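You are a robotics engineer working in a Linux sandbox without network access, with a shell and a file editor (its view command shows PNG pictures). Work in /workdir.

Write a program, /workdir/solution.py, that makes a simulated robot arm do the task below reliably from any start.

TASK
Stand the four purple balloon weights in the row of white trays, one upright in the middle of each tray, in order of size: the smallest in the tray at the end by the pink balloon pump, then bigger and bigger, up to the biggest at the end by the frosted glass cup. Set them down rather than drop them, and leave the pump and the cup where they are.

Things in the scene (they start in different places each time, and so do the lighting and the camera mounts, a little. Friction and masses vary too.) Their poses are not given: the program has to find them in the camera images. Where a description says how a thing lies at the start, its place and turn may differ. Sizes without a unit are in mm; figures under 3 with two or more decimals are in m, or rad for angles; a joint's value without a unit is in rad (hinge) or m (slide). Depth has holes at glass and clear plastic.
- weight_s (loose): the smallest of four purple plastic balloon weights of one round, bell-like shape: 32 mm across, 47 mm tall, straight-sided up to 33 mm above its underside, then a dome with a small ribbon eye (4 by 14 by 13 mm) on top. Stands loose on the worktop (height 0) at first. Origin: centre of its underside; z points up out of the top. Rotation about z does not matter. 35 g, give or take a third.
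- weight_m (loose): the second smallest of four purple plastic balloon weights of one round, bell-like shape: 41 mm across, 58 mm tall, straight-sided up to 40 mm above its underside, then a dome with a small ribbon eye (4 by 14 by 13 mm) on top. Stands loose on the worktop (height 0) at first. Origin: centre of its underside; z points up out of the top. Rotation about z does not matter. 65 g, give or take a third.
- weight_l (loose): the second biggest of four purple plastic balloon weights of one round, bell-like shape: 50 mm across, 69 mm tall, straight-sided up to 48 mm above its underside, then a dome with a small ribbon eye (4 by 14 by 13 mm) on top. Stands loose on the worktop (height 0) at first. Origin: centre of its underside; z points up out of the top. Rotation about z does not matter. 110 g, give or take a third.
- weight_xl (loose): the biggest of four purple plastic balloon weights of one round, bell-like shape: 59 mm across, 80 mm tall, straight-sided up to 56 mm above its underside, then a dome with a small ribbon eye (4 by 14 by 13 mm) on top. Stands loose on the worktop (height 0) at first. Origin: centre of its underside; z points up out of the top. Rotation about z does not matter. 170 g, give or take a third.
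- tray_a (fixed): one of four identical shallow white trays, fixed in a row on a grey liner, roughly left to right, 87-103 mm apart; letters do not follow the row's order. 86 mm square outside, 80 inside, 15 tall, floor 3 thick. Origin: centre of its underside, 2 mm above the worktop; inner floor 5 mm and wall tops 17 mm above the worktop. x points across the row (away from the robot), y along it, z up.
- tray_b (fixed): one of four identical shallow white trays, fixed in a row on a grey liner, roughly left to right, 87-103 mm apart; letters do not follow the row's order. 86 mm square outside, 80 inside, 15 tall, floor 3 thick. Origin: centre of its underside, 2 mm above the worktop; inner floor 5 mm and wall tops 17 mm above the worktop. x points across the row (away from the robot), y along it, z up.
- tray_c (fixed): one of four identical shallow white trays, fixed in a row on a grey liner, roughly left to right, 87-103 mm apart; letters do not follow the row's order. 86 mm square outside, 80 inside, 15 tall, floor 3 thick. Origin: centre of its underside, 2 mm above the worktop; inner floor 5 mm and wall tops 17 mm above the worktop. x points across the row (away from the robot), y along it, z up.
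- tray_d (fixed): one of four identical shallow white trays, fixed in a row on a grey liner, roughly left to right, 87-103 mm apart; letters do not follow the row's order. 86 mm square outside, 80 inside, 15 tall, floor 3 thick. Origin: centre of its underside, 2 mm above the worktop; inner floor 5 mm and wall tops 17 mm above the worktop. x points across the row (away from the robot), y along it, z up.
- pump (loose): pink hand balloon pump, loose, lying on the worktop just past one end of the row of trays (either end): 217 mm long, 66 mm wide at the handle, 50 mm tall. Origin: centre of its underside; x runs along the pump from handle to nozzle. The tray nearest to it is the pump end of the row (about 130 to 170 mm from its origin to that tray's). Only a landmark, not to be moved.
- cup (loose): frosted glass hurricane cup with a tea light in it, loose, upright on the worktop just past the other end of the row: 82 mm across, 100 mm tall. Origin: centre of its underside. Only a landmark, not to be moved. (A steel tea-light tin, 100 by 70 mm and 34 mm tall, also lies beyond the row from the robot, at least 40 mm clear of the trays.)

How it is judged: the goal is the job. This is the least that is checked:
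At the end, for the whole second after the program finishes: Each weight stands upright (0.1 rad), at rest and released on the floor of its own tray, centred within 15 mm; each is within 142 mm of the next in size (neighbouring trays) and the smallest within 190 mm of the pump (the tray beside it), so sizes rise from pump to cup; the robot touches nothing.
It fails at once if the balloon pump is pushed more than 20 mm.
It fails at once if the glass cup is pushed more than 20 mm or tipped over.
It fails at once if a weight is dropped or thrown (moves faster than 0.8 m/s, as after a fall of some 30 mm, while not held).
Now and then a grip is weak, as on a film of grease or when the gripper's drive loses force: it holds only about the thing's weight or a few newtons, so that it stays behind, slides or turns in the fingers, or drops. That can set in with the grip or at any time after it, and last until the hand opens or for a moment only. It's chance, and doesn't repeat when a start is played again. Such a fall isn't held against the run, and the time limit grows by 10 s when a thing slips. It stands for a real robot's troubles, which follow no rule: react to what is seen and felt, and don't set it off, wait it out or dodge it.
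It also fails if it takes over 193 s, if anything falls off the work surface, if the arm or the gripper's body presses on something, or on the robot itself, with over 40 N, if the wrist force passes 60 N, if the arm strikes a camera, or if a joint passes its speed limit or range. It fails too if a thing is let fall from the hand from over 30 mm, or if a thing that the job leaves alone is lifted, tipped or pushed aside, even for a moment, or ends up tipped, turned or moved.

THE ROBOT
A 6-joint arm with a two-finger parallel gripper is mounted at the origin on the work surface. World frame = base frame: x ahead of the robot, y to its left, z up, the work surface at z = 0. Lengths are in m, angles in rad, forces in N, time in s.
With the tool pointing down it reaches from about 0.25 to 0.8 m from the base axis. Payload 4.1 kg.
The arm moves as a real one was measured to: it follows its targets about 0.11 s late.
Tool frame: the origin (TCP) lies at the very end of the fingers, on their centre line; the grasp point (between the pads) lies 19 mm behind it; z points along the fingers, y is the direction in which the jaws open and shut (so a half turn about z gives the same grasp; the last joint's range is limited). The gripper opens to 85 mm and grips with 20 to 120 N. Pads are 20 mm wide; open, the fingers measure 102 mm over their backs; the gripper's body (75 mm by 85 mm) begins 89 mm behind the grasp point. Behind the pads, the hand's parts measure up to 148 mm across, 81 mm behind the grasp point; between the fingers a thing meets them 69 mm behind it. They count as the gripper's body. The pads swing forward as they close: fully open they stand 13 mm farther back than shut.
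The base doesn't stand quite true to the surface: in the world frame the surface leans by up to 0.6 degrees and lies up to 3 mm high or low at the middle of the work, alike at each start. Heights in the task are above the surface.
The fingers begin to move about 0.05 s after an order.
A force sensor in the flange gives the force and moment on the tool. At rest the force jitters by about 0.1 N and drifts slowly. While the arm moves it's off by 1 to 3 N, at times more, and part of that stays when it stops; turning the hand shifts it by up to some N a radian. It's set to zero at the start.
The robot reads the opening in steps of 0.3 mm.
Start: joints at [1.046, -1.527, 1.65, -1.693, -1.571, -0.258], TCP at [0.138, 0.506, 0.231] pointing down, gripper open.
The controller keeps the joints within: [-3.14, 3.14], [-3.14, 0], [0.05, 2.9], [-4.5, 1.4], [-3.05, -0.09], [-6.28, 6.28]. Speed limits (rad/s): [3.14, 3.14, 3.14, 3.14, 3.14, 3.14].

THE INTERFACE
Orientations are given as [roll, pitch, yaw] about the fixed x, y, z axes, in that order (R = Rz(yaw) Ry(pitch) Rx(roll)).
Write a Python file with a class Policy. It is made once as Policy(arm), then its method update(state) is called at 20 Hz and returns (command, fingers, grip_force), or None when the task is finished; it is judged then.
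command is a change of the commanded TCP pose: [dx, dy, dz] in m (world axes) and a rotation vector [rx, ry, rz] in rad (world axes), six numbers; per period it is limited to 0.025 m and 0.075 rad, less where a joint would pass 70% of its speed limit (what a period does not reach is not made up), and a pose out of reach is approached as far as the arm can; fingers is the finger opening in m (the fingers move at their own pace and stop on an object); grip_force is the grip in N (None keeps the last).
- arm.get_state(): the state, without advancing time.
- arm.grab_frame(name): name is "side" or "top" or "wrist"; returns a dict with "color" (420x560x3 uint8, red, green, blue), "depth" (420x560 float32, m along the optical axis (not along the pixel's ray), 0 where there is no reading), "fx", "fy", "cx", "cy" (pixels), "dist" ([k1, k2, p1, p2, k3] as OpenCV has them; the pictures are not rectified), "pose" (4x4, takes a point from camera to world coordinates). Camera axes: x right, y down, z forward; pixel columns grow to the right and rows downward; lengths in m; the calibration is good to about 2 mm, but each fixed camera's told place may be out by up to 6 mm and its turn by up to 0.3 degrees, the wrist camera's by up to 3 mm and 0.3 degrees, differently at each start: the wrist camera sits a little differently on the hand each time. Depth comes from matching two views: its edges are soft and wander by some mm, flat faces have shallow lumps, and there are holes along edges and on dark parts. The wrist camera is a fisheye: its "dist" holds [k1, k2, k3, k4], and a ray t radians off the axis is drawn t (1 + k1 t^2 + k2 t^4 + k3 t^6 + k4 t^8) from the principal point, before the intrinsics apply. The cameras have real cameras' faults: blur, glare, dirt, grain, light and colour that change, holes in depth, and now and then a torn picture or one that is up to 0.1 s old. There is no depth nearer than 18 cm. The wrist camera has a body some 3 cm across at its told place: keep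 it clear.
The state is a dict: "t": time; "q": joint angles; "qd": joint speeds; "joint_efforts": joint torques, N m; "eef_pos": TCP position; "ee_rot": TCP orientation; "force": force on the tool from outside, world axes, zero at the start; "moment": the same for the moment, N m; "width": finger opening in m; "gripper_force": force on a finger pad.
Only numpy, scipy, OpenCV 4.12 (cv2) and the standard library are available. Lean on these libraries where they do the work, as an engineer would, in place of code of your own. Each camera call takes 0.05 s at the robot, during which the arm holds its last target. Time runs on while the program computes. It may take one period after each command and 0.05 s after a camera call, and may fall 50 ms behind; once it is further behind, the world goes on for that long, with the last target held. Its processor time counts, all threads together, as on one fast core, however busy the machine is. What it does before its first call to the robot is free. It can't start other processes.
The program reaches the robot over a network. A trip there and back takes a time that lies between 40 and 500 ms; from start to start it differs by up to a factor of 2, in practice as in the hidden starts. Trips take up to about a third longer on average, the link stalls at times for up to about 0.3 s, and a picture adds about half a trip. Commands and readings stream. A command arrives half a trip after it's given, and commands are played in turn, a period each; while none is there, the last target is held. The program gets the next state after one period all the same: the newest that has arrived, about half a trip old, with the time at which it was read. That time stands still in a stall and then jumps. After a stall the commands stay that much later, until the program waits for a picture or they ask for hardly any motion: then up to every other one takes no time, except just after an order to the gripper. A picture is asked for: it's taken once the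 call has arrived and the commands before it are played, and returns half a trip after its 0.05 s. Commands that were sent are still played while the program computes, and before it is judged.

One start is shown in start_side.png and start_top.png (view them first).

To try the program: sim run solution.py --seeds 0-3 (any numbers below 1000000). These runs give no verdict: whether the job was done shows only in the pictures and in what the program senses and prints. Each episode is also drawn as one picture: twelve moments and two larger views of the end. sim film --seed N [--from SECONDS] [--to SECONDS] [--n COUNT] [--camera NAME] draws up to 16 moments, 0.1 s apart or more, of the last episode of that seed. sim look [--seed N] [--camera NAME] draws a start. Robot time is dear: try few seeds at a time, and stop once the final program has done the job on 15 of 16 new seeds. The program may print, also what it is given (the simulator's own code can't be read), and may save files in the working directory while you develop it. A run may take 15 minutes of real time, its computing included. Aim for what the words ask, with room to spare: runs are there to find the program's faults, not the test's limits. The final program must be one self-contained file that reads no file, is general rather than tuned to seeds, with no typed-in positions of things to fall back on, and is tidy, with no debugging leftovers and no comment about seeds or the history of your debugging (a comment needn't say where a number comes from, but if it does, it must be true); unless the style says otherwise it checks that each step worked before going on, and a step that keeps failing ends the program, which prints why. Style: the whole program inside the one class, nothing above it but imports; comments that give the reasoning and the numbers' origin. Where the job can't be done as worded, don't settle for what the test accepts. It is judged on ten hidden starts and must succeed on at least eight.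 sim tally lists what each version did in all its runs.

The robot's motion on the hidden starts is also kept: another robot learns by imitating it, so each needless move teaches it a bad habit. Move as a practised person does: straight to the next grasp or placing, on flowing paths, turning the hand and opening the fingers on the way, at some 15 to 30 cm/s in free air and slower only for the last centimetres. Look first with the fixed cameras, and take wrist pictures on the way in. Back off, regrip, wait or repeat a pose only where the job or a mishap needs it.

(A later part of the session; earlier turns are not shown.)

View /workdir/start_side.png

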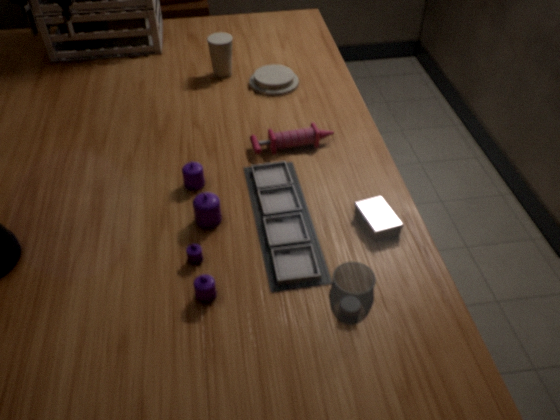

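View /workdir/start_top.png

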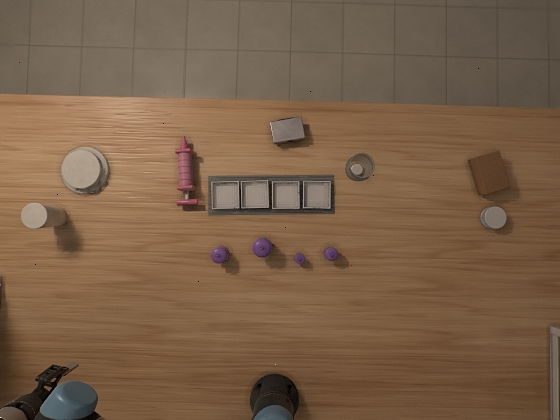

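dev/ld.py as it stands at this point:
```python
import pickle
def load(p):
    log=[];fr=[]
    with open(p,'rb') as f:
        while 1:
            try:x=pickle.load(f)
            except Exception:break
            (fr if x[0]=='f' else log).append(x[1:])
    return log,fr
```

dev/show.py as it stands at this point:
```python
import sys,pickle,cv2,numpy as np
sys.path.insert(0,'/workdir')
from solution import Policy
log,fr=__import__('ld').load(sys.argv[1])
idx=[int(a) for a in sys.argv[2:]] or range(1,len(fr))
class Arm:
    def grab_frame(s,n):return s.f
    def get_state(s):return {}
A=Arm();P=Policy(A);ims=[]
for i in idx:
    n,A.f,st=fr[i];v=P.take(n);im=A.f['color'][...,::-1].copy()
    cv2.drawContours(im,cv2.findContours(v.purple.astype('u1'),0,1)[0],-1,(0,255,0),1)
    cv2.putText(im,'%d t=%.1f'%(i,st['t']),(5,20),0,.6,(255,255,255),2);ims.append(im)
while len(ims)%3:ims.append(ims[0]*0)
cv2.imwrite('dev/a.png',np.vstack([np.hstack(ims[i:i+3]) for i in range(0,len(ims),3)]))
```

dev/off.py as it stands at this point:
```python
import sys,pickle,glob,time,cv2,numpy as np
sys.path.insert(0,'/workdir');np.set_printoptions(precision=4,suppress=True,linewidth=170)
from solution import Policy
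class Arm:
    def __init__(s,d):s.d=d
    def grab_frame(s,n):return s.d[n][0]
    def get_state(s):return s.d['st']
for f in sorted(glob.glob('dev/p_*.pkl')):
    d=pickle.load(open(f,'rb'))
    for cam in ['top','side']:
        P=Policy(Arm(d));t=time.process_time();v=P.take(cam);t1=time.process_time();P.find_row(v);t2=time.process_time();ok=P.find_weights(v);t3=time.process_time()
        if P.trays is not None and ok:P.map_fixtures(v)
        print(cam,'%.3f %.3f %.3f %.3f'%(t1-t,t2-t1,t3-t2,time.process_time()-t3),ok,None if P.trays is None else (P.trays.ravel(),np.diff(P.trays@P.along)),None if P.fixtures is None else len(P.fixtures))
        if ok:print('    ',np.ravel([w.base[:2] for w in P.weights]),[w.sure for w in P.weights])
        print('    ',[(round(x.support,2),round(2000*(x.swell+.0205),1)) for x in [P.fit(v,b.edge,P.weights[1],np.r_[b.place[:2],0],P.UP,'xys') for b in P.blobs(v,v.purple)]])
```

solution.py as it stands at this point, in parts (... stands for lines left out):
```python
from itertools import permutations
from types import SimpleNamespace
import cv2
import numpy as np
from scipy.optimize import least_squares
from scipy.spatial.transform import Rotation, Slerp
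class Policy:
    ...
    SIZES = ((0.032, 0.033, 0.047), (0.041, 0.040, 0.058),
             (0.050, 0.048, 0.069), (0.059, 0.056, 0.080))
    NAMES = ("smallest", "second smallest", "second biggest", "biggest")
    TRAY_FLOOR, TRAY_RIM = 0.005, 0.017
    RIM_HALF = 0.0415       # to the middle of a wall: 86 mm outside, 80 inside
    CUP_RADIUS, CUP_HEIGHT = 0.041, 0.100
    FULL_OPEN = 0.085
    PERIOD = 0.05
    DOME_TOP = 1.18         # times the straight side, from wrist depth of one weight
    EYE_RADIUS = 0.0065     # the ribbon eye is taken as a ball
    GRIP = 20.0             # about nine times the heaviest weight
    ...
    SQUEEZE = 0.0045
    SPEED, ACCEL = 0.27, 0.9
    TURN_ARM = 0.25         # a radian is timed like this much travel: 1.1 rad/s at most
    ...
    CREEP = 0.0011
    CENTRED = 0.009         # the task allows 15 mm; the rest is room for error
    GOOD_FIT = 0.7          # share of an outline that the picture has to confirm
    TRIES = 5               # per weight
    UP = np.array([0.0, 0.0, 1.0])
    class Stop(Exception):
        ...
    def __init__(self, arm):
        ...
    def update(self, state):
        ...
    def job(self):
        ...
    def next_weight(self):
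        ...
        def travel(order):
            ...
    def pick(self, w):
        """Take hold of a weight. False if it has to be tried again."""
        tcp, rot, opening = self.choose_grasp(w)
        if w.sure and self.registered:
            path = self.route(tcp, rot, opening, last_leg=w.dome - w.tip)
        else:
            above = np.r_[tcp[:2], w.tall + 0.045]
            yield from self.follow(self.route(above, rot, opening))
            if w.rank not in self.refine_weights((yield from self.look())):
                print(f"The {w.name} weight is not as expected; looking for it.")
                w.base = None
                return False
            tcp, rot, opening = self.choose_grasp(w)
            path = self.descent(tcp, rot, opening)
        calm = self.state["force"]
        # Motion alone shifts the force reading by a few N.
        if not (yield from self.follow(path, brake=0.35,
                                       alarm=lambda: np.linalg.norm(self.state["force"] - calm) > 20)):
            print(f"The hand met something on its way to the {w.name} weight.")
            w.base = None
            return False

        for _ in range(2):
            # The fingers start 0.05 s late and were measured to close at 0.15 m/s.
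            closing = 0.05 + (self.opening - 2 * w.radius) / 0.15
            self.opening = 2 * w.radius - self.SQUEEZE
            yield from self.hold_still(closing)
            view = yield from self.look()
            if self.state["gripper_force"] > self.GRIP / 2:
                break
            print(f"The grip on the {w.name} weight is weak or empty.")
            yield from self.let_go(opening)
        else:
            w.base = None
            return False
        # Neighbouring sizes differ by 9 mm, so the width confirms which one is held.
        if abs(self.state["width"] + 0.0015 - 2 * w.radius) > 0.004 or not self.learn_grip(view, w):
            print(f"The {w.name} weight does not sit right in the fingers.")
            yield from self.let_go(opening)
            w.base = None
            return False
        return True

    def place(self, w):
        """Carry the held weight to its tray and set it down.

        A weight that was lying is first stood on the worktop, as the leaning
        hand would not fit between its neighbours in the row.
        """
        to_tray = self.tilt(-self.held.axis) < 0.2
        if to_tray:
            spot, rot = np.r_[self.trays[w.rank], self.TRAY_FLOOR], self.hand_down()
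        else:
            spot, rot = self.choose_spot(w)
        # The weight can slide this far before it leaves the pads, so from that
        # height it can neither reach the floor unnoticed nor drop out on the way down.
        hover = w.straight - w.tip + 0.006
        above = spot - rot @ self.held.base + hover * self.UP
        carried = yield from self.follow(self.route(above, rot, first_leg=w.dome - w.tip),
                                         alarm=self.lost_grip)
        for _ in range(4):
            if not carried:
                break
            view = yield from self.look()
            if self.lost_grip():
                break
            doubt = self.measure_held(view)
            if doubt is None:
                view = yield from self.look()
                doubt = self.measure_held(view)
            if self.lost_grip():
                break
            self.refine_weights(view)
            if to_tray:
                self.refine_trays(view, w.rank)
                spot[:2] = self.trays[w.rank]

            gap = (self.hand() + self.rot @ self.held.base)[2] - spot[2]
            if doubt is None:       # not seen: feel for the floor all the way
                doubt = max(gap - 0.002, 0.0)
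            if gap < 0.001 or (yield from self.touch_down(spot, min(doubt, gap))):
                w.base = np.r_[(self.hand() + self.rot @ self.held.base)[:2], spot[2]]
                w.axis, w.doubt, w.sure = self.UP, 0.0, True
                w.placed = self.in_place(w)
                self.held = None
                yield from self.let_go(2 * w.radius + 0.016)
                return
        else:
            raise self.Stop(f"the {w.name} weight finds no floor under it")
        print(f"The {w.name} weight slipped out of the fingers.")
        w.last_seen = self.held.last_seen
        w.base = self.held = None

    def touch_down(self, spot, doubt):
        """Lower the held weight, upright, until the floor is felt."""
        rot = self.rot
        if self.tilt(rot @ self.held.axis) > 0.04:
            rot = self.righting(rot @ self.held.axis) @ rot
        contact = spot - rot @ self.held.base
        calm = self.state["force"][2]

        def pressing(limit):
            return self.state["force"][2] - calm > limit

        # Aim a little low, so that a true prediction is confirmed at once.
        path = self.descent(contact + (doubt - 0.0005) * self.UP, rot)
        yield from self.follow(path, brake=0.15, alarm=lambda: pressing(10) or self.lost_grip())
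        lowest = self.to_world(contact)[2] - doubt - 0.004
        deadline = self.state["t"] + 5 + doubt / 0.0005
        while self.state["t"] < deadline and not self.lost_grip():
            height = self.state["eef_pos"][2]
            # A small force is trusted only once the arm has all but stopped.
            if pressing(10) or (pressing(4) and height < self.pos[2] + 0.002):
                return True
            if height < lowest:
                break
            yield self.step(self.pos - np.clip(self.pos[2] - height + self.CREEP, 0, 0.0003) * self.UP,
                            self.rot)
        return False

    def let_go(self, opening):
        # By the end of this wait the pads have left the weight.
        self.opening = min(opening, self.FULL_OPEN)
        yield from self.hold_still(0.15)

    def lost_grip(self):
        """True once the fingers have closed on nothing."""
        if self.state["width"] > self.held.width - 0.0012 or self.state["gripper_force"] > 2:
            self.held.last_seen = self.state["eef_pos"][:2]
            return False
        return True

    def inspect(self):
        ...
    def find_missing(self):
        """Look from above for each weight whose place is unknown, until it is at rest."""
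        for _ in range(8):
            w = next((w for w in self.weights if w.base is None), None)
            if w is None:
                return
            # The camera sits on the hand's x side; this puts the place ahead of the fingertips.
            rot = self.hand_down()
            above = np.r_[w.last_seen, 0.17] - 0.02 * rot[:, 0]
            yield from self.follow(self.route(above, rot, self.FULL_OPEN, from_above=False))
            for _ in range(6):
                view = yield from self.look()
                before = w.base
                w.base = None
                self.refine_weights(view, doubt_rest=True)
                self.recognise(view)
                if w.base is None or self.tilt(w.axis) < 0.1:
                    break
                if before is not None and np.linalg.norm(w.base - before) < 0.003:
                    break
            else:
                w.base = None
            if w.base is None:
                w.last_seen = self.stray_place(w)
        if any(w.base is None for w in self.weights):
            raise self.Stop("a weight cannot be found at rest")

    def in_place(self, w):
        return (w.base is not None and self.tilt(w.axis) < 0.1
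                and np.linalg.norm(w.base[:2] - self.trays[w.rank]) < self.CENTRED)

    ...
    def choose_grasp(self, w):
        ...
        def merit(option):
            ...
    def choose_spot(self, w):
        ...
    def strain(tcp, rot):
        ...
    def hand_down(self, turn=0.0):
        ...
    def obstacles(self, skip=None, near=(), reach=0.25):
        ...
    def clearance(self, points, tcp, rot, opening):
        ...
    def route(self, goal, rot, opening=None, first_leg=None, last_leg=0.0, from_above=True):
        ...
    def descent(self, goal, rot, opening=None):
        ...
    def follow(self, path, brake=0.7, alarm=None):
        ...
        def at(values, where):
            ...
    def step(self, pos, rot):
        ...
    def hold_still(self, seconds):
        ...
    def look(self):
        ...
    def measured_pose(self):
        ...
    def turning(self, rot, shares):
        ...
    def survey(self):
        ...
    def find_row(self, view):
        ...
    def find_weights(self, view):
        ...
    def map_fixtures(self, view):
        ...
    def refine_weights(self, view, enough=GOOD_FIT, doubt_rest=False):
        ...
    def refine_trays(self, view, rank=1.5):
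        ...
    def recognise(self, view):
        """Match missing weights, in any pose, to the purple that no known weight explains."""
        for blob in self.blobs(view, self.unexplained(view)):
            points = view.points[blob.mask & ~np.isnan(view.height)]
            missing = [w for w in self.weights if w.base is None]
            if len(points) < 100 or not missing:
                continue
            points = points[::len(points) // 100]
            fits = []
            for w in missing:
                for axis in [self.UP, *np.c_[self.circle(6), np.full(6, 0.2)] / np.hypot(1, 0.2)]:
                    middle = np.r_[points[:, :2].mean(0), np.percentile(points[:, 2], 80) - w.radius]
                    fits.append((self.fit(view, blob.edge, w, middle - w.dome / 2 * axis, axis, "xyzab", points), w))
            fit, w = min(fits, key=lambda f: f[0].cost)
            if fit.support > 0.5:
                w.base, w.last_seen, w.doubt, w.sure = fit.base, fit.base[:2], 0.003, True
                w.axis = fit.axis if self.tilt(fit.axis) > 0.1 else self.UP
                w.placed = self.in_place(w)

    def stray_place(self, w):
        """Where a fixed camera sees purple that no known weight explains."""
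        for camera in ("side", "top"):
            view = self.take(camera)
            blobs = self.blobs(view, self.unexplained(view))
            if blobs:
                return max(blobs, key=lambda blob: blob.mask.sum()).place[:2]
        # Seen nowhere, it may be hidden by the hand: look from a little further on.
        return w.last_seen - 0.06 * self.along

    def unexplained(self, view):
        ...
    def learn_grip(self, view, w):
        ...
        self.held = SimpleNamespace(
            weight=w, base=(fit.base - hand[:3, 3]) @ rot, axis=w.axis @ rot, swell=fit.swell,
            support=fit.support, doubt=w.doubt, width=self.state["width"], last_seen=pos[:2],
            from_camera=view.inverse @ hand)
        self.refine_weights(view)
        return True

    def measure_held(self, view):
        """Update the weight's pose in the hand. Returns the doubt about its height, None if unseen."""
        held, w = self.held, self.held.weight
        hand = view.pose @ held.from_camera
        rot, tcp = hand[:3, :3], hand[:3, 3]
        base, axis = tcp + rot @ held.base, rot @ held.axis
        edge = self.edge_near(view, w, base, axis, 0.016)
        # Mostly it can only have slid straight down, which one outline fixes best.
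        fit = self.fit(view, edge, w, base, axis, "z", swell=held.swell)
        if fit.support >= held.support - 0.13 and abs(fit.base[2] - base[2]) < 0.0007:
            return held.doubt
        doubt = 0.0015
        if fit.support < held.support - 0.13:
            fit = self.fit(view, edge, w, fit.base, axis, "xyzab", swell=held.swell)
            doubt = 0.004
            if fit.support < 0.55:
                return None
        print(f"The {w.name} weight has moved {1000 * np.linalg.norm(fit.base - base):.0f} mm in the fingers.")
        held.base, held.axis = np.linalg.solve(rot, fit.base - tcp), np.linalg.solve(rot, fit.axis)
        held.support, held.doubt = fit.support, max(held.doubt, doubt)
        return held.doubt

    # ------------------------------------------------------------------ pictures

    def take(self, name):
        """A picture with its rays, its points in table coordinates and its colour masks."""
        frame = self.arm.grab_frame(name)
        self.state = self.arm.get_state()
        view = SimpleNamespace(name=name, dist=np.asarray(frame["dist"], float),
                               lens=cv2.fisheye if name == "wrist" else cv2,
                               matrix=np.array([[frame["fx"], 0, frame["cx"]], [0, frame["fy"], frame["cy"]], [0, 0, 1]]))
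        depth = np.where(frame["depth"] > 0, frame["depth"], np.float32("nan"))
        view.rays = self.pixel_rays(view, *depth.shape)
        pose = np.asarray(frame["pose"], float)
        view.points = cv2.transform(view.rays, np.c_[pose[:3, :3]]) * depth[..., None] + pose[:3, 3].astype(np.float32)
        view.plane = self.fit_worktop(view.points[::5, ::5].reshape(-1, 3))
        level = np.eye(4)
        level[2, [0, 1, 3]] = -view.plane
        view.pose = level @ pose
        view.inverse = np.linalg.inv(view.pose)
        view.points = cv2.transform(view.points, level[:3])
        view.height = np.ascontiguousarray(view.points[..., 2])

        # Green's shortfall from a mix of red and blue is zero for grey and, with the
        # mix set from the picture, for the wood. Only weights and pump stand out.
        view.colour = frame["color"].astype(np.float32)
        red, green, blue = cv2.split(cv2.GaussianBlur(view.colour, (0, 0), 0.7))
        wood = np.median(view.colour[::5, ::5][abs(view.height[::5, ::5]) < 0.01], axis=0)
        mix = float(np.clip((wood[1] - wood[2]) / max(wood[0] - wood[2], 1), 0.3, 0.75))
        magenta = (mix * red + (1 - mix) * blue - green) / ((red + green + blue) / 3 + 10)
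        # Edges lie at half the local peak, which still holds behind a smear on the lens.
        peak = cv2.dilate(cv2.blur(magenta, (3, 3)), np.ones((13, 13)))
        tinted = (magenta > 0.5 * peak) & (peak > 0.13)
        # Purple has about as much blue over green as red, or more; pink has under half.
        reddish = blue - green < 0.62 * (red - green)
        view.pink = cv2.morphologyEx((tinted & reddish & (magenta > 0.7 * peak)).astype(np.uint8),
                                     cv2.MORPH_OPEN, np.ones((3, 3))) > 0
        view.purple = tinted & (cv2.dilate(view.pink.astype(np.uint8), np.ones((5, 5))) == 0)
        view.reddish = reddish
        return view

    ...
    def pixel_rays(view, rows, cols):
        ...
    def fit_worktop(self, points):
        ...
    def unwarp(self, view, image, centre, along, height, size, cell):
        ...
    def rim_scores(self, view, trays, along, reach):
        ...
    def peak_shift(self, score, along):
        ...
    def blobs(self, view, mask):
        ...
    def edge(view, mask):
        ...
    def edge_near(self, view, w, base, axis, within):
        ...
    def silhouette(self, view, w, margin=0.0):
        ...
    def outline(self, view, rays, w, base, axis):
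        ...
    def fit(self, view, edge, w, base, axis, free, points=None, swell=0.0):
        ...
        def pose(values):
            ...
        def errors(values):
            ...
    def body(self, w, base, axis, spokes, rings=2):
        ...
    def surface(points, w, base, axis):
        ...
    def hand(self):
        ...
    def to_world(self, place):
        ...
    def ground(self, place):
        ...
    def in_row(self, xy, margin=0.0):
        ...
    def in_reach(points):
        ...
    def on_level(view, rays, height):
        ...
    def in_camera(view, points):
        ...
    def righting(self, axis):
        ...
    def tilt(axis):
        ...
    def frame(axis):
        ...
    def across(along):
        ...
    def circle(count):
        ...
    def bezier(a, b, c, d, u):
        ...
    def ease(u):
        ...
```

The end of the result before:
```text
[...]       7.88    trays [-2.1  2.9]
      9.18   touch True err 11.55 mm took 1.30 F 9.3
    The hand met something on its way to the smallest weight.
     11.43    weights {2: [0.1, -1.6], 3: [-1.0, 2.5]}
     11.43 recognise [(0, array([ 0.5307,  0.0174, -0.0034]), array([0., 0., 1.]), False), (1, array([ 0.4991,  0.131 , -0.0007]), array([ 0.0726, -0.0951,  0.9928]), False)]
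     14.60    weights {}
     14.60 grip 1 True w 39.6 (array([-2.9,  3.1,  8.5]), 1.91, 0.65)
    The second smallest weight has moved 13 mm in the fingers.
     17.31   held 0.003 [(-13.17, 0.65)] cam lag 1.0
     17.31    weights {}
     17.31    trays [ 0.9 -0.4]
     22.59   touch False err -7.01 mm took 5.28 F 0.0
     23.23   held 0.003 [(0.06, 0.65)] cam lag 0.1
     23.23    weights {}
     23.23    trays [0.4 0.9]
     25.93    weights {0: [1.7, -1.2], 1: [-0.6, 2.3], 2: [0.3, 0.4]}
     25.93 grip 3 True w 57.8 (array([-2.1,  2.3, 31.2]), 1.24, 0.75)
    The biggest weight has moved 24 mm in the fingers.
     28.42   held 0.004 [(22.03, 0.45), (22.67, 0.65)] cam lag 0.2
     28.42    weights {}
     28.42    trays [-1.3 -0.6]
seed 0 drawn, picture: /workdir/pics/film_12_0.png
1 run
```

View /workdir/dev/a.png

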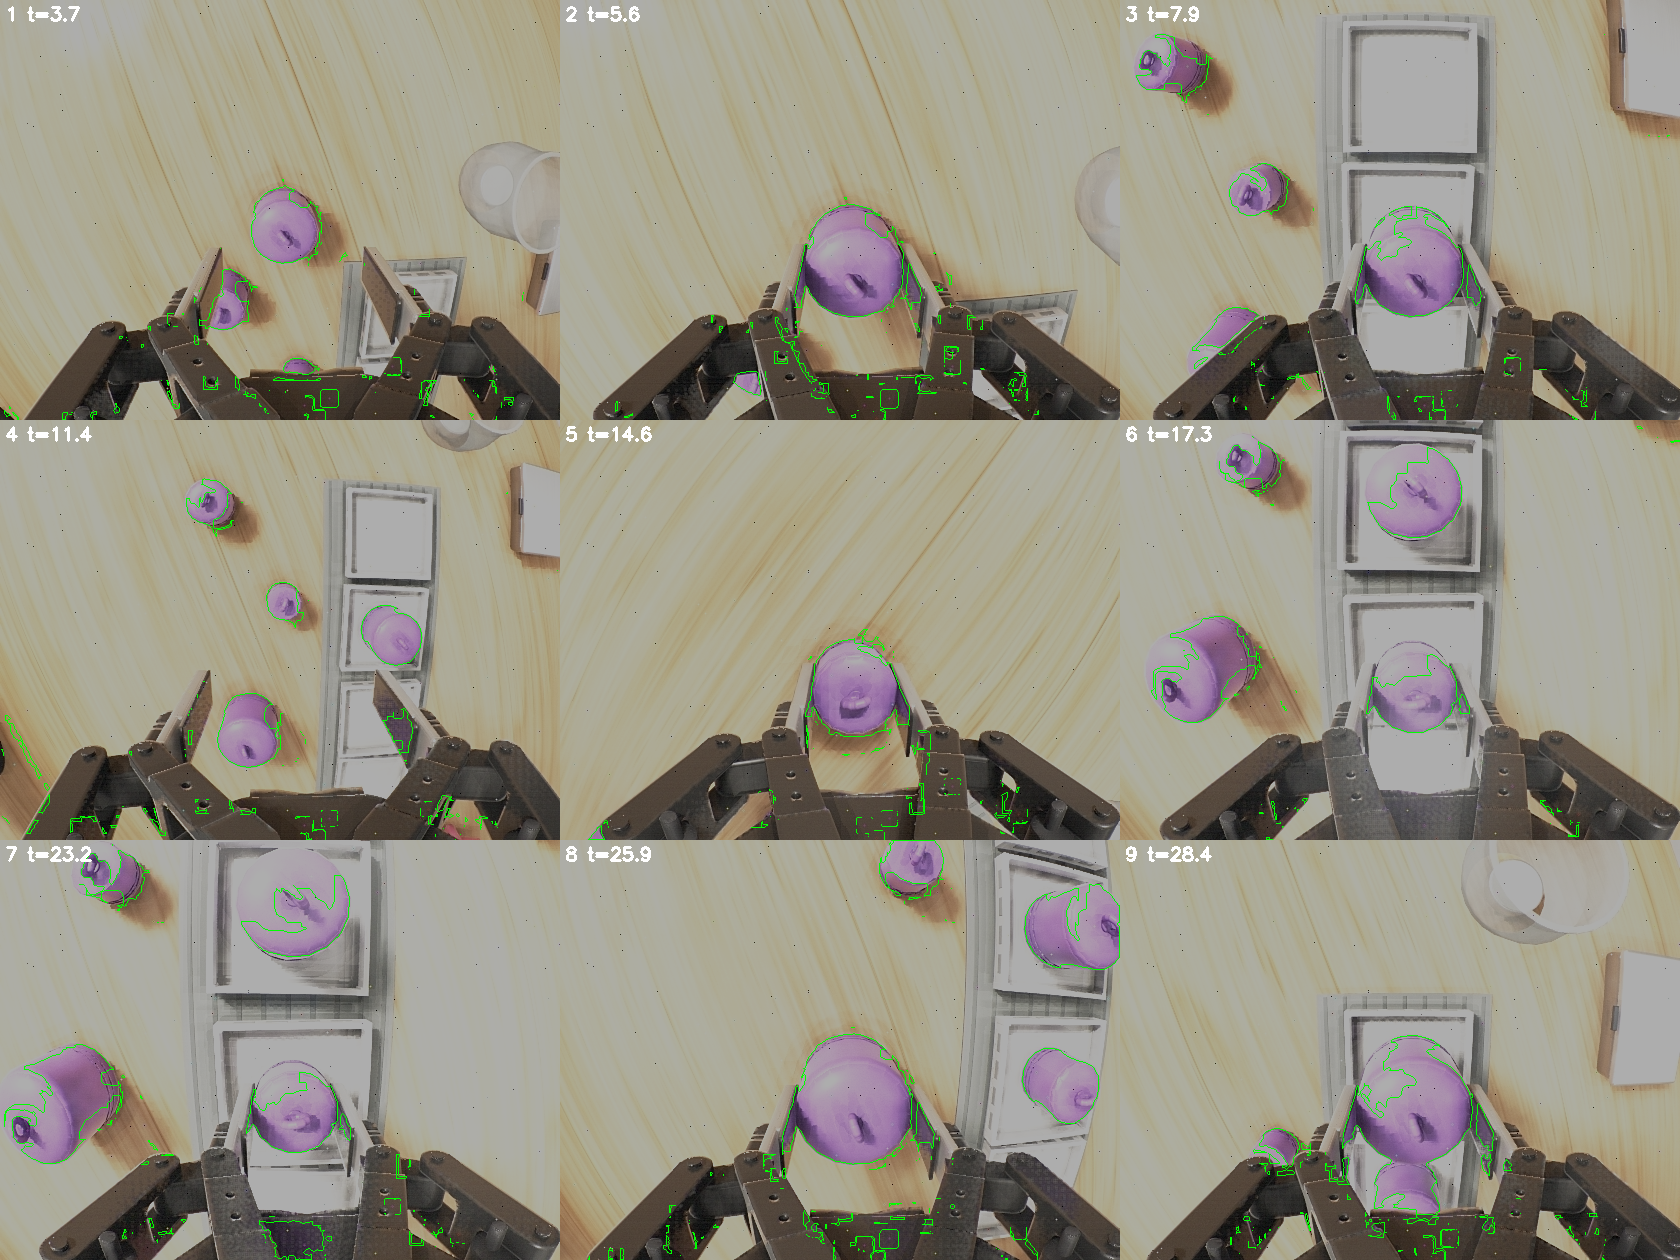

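```bash
cd /workdir; cat > dev/seg.py <<'E'
import sys,pickle,glob,cv2,numpy as np
from ld import load
F=[f[1] for f in load('dev/r_9701523.pkl')[1]]
G=[f[1] for f in pickle.load(open('dev/old_seed1.pkl','rb'))[1]]
H=pickle.load(open('dev/first.pkl','rb'))[1]
ims=[]
for f in [F[2],F[3],F[5],F[6],F[8],F[9],G[2],G[3],H[5]]:
    c=f['color'].astype('f4');r,g,b=cv2.split(cv2.GaussianBlur(c,(0,0),.7))
    m=((r+b)/2-g)*(b>g-2)/((r+g+b)/3+30)
    pk=cv2.dilate(cv2.blur(m,(3,3)),np.ones((5,5)))
    big=cv2.dilate(cv2.blur(m,(5,5)),np.ones((31,31)))
    t=(m>.5*pk)&(m>.1*big)&(m>.025)&(big>.1)
    t=cv2.morphologyEx(t.astype('u1'),cv2.MORPH_OPEN,np.ones((3,3)))
    im=cv2.resize(f['color'][...,::-1],None,fx=2,fy=2);cs=cv2.findContours(t,0,1)[0]
    cv2.drawContours(im,[x*2 for x in cs],-1,(0,255,0),1);ims.append(im[240:780,280:840])
    print(m[250:290,270:310].mean(), np.percentile(m[215:235,280:300],[10,50]))
cv2.imwrite('dev/a.png',np.vstack([np.hstack(ims[i:i+3]) for i in range(0,len(ims),3)]))
E
python3 dev/seg.py
```

View /workdir/dev/a.png

```text
0.19131313 [0.14092792 0.18262679]
0.1835721 [0.08116077 0.1067702 ]
0.22592022 [0.         0.10159366]
0.11842136 [0.         0.02911704]
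0.18253238 [0.08991397 0.12550813]
0.16678414 [0.08766619 0.12514324]
0.28521225 [0.25474715 0.3017116 ]
0.27388045 [0.23884235 0.2876593 ]
0.2715604 [0.18251818 0.2457615 ]
```

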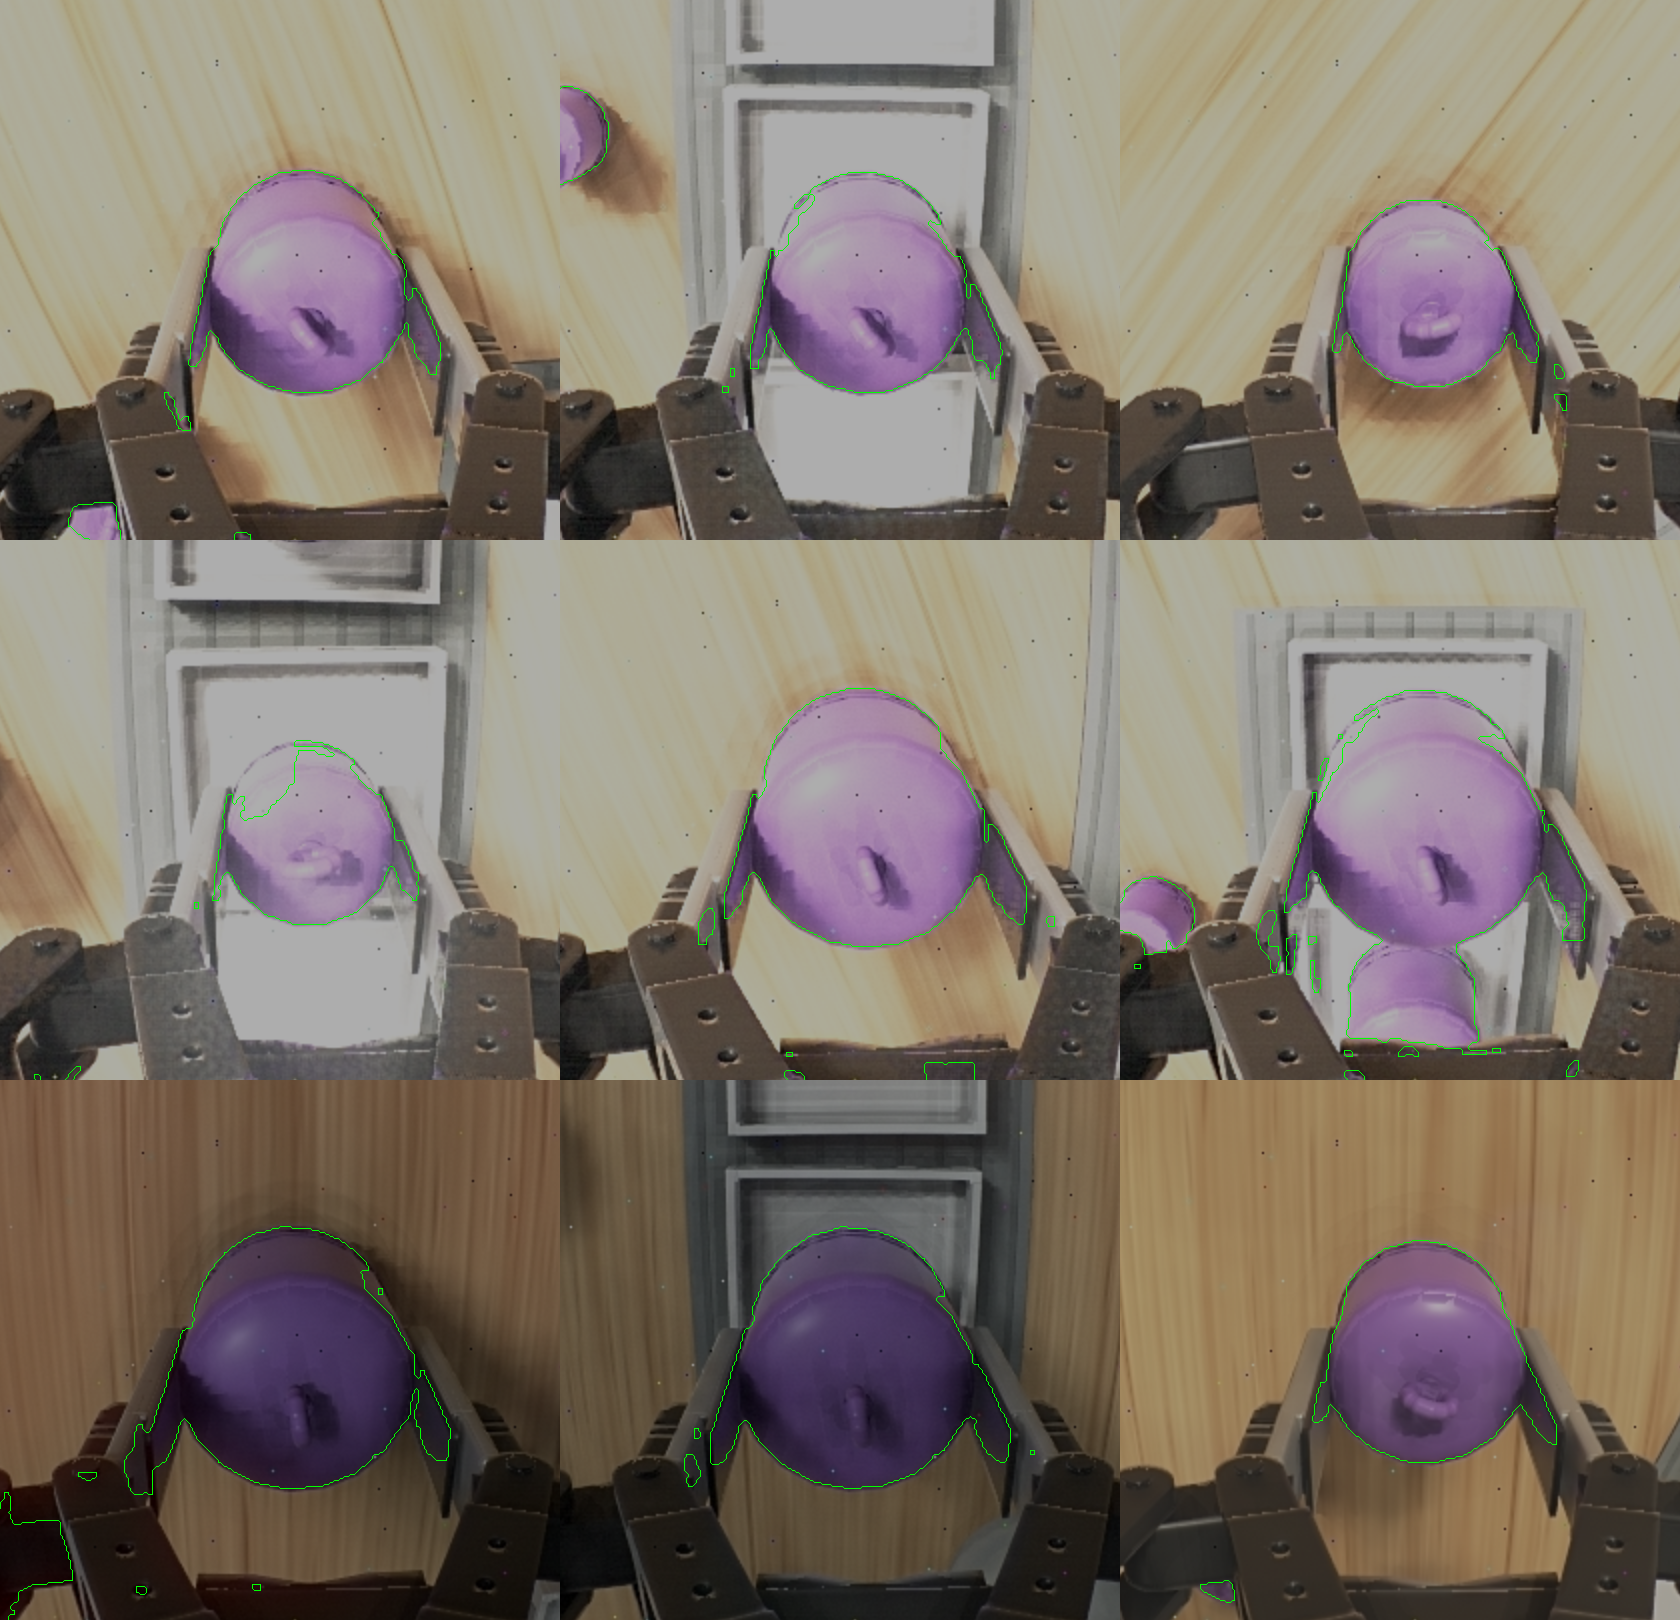

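```bash
cd /workdir; cat > dev/ed.py <<'E'
def edit(pairs,p='/workdir/solution.py'):
    s=open(p).read()
    for x in pairs:
        if len(x)==2:
            assert s.count(x[0])==1,(s.count(x[0]),x[0]); s=s.replace(*x)
        else:
            assert s.count(x[0])==1,(s.count(x[0]),x[0]); i=s.index(x[0]); j=s.index(x[1],i); s=s[:i]+x[2]+s[j:]
    open(p,'w').write(s)
E
cd dev; python3 - <<'E'
from ed import edit
edit([
("        # Green's shortfall","        # Purple has about",'''        # Green's shortfall from the mean of red and blue is near zero for grey and
        # for the wood, which also lacks blue. Only weights and pump stand out.
        view.colour = frame["color"].astype(np.float32)
        red, green, blue = cv2.split(cv2.GaussianBlur(view.colour, (0, 0), 0.7))
        magenta = ((red + blue) / 2 - green) * (blue > 0.9 * green) / ((red + green + blue) / 3 + 30)
        # Edges lie at half the peak nearby, which still holds behind a smear on the lens.
        smooth = cv2.blur(magenta, (3, 3))
        peak = cv2.dilate(smooth, np.ones((13, 13)))
        tinted = (magenta > 0.5 * peak) & (peak > 0.11)
        # Overexposure bleaches a weight, so in bright parts beside one a faint tint counts too.
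        bleached = ((green > 0.6 * np.percentile(green[::5, ::5], 98)) & (blue > green) & (magenta > 0.03)
                    & (magenta > 0.5 * cv2.dilate(smooth, np.ones((5, 5))))
                    & (cv2.dilate(tinted.astype(np.uint8), np.ones((31, 31))) > 0))
        if name == "wrist":
            tinted |= bleached
'''),
("        calm = self.state[\"force\"]\n","            print(f\"The hand met",'''        if not (yield from self.follow(path, brake=0.35, alarm=self.bumped)):
'''),
("        for _ in range(4):\n            if not carried","    def let_go",'''        for attempt in range(8):
            if not carried:
                break
            for _ in range(2):      # a single picture may be torn
                view = yield from self.look()
                rise = 0.0 if self.lost_grip() else self.measure_held(view)
                if rise is not None:
                    break
            if self.lost_grip():
                break
            self.refine_weights(view)
            if to_tray and attempt == 0:
                self.refine_trays(view, w.rank)
                spot[:2] = self.trays[w.rank]
            # A weak grip yields before the floor can be felt. The sign then is
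            # that the weight has stayed where it was while the hand went down.
            standing = attempt > 0 and rise is not None and rise > 0.0015
            if standing or (yield from self.touch_down(spot, 1.0 if rise is None else self.held.doubt)):
                w.base = np.r_[(self.hand() + self.rot @ self.held.base)[:2], spot[2]]
                w.axis, w.doubt, w.sure = self.UP, 0.0, True
                w.placed = self.in_place(w)
                self.held = None
                yield from self.let_go(2 * w.radius + 0.016)
                return
        else:
            raise self.Stop(f"the {w.name} weight finds no floor under it")
        print(f"The {w.name} weight slipped out of the fingers.")
        w.last_seen = self.held.last_seen
        w.base = self.held = None

    def touch_down(self, spot, doubt):
        """Lower the held weight, upright, creeping over the last doubt of the way. True if the floor is felt."""
        rot = self.rot
        if self.tilt(rot @ self.held.axis) > 0.04:
            rot = self.righting(rot @ self.held.axis) @ rot
        contact = spot - rot @ self.held.base
        lowest = self.ground(contact) + min(contact[2], self.hand()[2]) - 0.004
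        calm = self.state["force"][2]

        def pressing(limit):
            return self.state["force"][2] - calm > limit

        # Aim a little low, so that a true prediction is confirmed at once.
        goal = np.r_[contact[:2], min(contact[2] + doubt - 0.0005, self.hand()[2])]
        yield from self.follow(self.descent(goal, rot), brake=0.15,
                               alarm=lambda: pressing(10) or self.lost_grip())
        deadline = self.state["t"] + 2 + (self.pos[2] - lowest) / self.CREEP
        while self.state["t"] < deadline and not self.lost_grip():
            height = self.state["eef_pos"][2]
            # Motion shifts the reading, so a small force is trusted only near standstill.
            if pressing(10) or (pressing(4) and height < self.pos[2] + 0.002):
                return True
            if height < lowest:
                break
            down = np.clip(self.pos[2] - height + self.CREEP, 0, 0.0003)
            yield self.step(self.pos - down * self.UP, self.rot)
        return False

'''),
("    def lost_grip(self):",'''    def bumped(self):
        """True if the empty hand feels far more than motion alone can cause."""
        return self.state["gripper_force"] < 2 and np.linalg.norm(self.state["force"]) > 25

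    def lost_grip(self):'''),
("    def measure_held","    # ------------------------------------------------------------------ pictures",'''    def measure_held(self, view):
        """Update the weight's pose in the hand. Returns how far it has risen there, None if unseen."""
        held, w = self.held, self.held.weight
        hand = view.pose @ held.from_camera
        rot, tcp = hand[:3, :3], hand[:3, 3]
        base, axis = tcp + rot @ held.base, rot @ held.axis
        edge = self.edge_near(view, w, base - 0.01 * self.UP, axis, 0.014)
        # Mostly it can only have slid straight down. Try every slide that the pads allow.
        slides = [base + dz * self.UP for dz in np.arange(-0.034, 0.0071, 0.001)]
        start = max(slides, key=lambda b: np.exp(
            -((self.outline(view, edge, w, b, axis) - held.swell + 0.0002) / 0.0007) ** 2).sum())
        fit, doubt = self.fit(view, edge, w, start, axis, "z", swell=held.swell), 0.0015
        if fit.support < held.support - 0.13:
            turned = self.fit(view, edge, w, fit.base, axis, "xyzab", swell=held.swell)
            if turned.support > fit.support + 0.18:
                fit, doubt = turned, 0.005
        if fit.support < 0.3:
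            return None
        rise = fit.base[2] - base[2]
        # Taking it to sit higher than it does would jam it on the floor, so it never is.
        if rise < -0.0008 or self.tilt(self.frame(axis) @ fit.axis) > 0.04:
            print(f"The {w.name} weight has moved {1000 * np.linalg.norm(fit.base - base):.0f} mm in the fingers.")
            held.base = np.linalg.solve(rot, fit.base - max(rise, 0) * self.UP - tcp)
            held.axis, held.doubt = np.linalg.solve(rot, fit.axis), max(held.doubt, doubt)
        return rise

'''),
("            if fit.support > 0.5:\n                w.base, w.last_seen, w.doubt","    def stray_place",'''            if fit.support < 0.4:
                continue
            # With one side up on a tray's wall even the biggest leans by 0.2 rad.
            if self.tilt(fit.axis) < 0.17:
                fit = self.fit(view, blob.edge, w, np.r_[fit.base[:2], self.level(fit.base)], self.UP, "xys")
            w.base, w.axis, w.last_seen, w.sure = fit.base, fit.axis, fit.base[:2], True
            w.doubt = 0.003 if self.tilt(w.axis) > 0.1 or self.in_row(w.base[:2], w.radius) else 0.0
            w.placed = self.in_place(w)

    def level(self, base):
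        """The height of what an upright weight stands on, given a rough base."""
        if not self.in_row(base[:2]):
            return 0.0
        if base[2] > (self.TRAY_FLOOR + self.TRAY_RIM) / 2:
            return self.TRAY_RIM
        return self.TRAY_FLOOR if abs((base[:2] - self.trays[0]) @ self.across(self.along)) < self.RIM_HALF else 0.002

'''),
("self.tilt(w.axis) < 0.1\n                and np.linalg","self.tilt(w.axis) < 0.1 and w.base[2] < self.TRAY_RIM\n                and np.linalg"),
])
E
cat > ev.py <<'E'
# offline: grasp/hover picture pairs of recorded runs
import sys,pickle,glob,time,numpy as np
sys.path.insert(0,'/workdir');np.set_printoptions(legacy='1.25',precision=4,suppress=True,linewidth=170)
from solution import Policy
from ld import load
class Arm:
    def grab_frame(s,n):return s.f[1]
    def get_state(s):return s.f[2]
for p in sys.argv[1:]:
    fr=pickle.load(open(p,'rb'))[1] if 'old' in p else load(p)[1]
    A=Arm();P=Policy(A);A.f=fr[0];P.survey();print(p);top=[w.base.copy() for w in P.weights]
    for f in fr[1:]:
        if f[0]!='wrist':continue
        A.f=f;v=P.take('wrist');P.plane=v.plane;st=f[2];P.pos,P.rot=P.measured_pose();t=time.process_time()
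        if st['gripper_force']<5:
            P.held=None
            if st['eef_pos'][2]>.2:
                for w in P.weights:w.base=np.r_[P.trays[w.rank],.005]
            fs=[];o=P.fit
            def g(*a,**k):r=o(*a,**k);fs.append((a[2].rank,r.support,round(r.swell*1e3,1)));return r
            P.fit=g;print('  free',P.refine_weights(v),fs);del P.fit
        elif not P.in_row(st['eef_pos'][:2]):
            w=min(P.weights,key=lambda w:abs(2*w.radius-st['width']));w.base=np.r_[st['eef_pos'][:2],0];P.held=None
            print('  grip',w.rank,P.learn_grip(v,w),P.held and (P.held.support,round(P.held.swell*1e3,2)),end=' ')
        elif P.held:
            fs=[];o=P.fit
            def g(*a,**k):r=o(*a,**k);fs.append(r.support);return r
            P.fit=g;r=P.measure_held(v);print('rise',r and round(r*1e3,2),fs,'%.3f'%(time.process_time()-t));del P.fit
E
cd ..; OMP_NUM_THREADS=1 python3 dev/ev.py dev/r_9701523.pkl dev/old_seed1.pkl;  python3 dev/show.py dev/r_9701523.pkl;  OMP_NUM_THREADS=1 python3 dev/off.py | grep -A2 ^top | cut -c1-170
```

View /workdir/dev/a.png

```text
dev/r_9701523.pkl
  free [2] [(0, 0.3, -1.9), (1, 0.8, -7.6), (2, 1.0, -0.7), (3, 0.0, 0.0)]
  grip 2 True (0.85, -0.74) rise 0.1 [0.9] 0.025
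  free [0, 1, 3] [(0, 1.0, -0.2), (1, 0.95, -0.7), (2, 0.0, 0.0), (3, 1.0, -1.1)]
  grip 1 True (1.0, -0.08) rise 6.96 [0.55, 0.65] 0.062
The second smallest weight has moved 1 mm in the fingers.
rise -0.81 [0.85, 0.9] 0.064
  grip 3 True (0.9, -0.7) rise 0.14 [0.95] 0.030
dev/old_seed1.pkl
  free [3] [(0, 0.75, -5.6), (1, 0.0, 0.0), (2, 0.0, 0.0), (3, 0.9, -0.6)]
  grip 3 True (0.95, -0.59) rise -0.19 [1.0] 0.024
  grip 1 True (0.9, -0.57) rise 0.24 [0.8] 0.024
  grip 0 True (0.9, -0.57) rise -0.34 [1.0] 0.021
  grip 2 True (0.9, -0.68) rise 0.37 [0.85] 0.025
  free [0, 1, 2, 3] [(0, 1.0, -0.9), (1, 1.0, -0.4), (2, 0.95, -1.0), (3, 0.95, -1.2)]
top 0.034 0.073 0.134 0.005 True (array([ 0.5541, -0.2222,  0.5867, -0.1373,  0.6205, -0.041 ,  0.6564,  0.047 ]), array([0.091, 0.102, 0.095])) 412
     [ 0.5328  0.0212  0.5053  0.1343  0.5788  0.1816  0.4555 -0.0874] [np.True_, np.True_, np.True_, np.True_]
     [(1.0, np.float64(47.7)), (1.0, np.float64(30.5)), (1.0, np.float64(40.2)), (1.0, np.float64(58.9))]
--
top 0.019 0.069 0.110 0.005 True (array([ 0.5855,  0.099 ,  0.5895,  0.002 ,  0.5885, -0.088 ,  0.5875, -0.185 ]), array([-0.097, -0.09 , -0.097])) 462
     [ 0.4391  0.1016  0.4192 -0.2382  0.4386 -0.1135  0.4497  0.248 ] [np.True_, np.True_, np.True_, np.False_]
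     [(1.0, np.float64(55.5)), (1.0, np.float64(47.4)), (1.0, np.float64(29.4)), (1.0, np.float64(37.3))]
--
top 0.021 0.069 0.105 0.004 True (array([ 0.5627,  0.109 ,  0.5917,  0.0163,  0.6133, -0.0721,  0.636 , -0.1644]), array([-0.097, -0.091, -0.095])) 360
     [ 0.5075 -0.1806  0.3913  0.2464  0.4524  0.0589  0.4319 -0.0651] [np.True_, np.True_, np.True_, np.True_]
     [(1.0, np.float64(29.9)), (1.0, np.float64(49.5)), (1.0, np.float64(58.7)), (1.0, np.float64(39.6))]
--
top 0.020 0.072 0.108 0.005 True (array([ 0.6035, -0.2165,  0.6325, -0.127 ,  0.6652, -0.0389,  0.7024,  0.0497]), array([0.094, 0.094, 0.096])) 464
     [ 0.5462  0.2955  0.4284 -0.0622  0.4958  0.0409  0.4828 -0.1358] [np.True_, np.True_, np.True_, np.True_]
     [(1.0, np.float64(26.4)), (1.0, np.float64(48.5)), (1.0, np.float64(57.5)), (1.0, np.float64(39.6))]
--
top 0.025 0.070 0.110 0.005 True (array([ 0.6111, -0.0483,  0.6162,  0.0496,  0.6172,  0.1447,  0.6219,  0.2356]), array([0.098 , 0.0951, 0.091 ])) 447
     [ 0.4377  0.0533  0.5149  0.0201  0.4404  0.2012  0.3905 -0.2863] [np.True_, np.True_, np.True_, np.True_]
     [(1.0, np.float64(40.3)), (1.0, np.float64(47.4)), (1.0, np.float64(29.8)), (1.0, np.float64(59.0))]
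--
top 0.025 0.072 0.101 0.006 True (array([ 0.6282, -0.1374,  0.6365, -0.0437,  0.6526,  0.048 ,  0.6629,  0.1415]), array([0.094, 0.093, 0.094])) 378
     [ 0.4313 -0.1806  0.4462 -0.068   0.4353  0.0755  0.448   0.1877] [np.True_, np.True_, np.True_, np.True_]
     [(1.0, np.float64(57.5)), (1.0, np.float64(50.1)), (1.0, np.float64(40.4)), (1.0, np.float64(31.0))]
```

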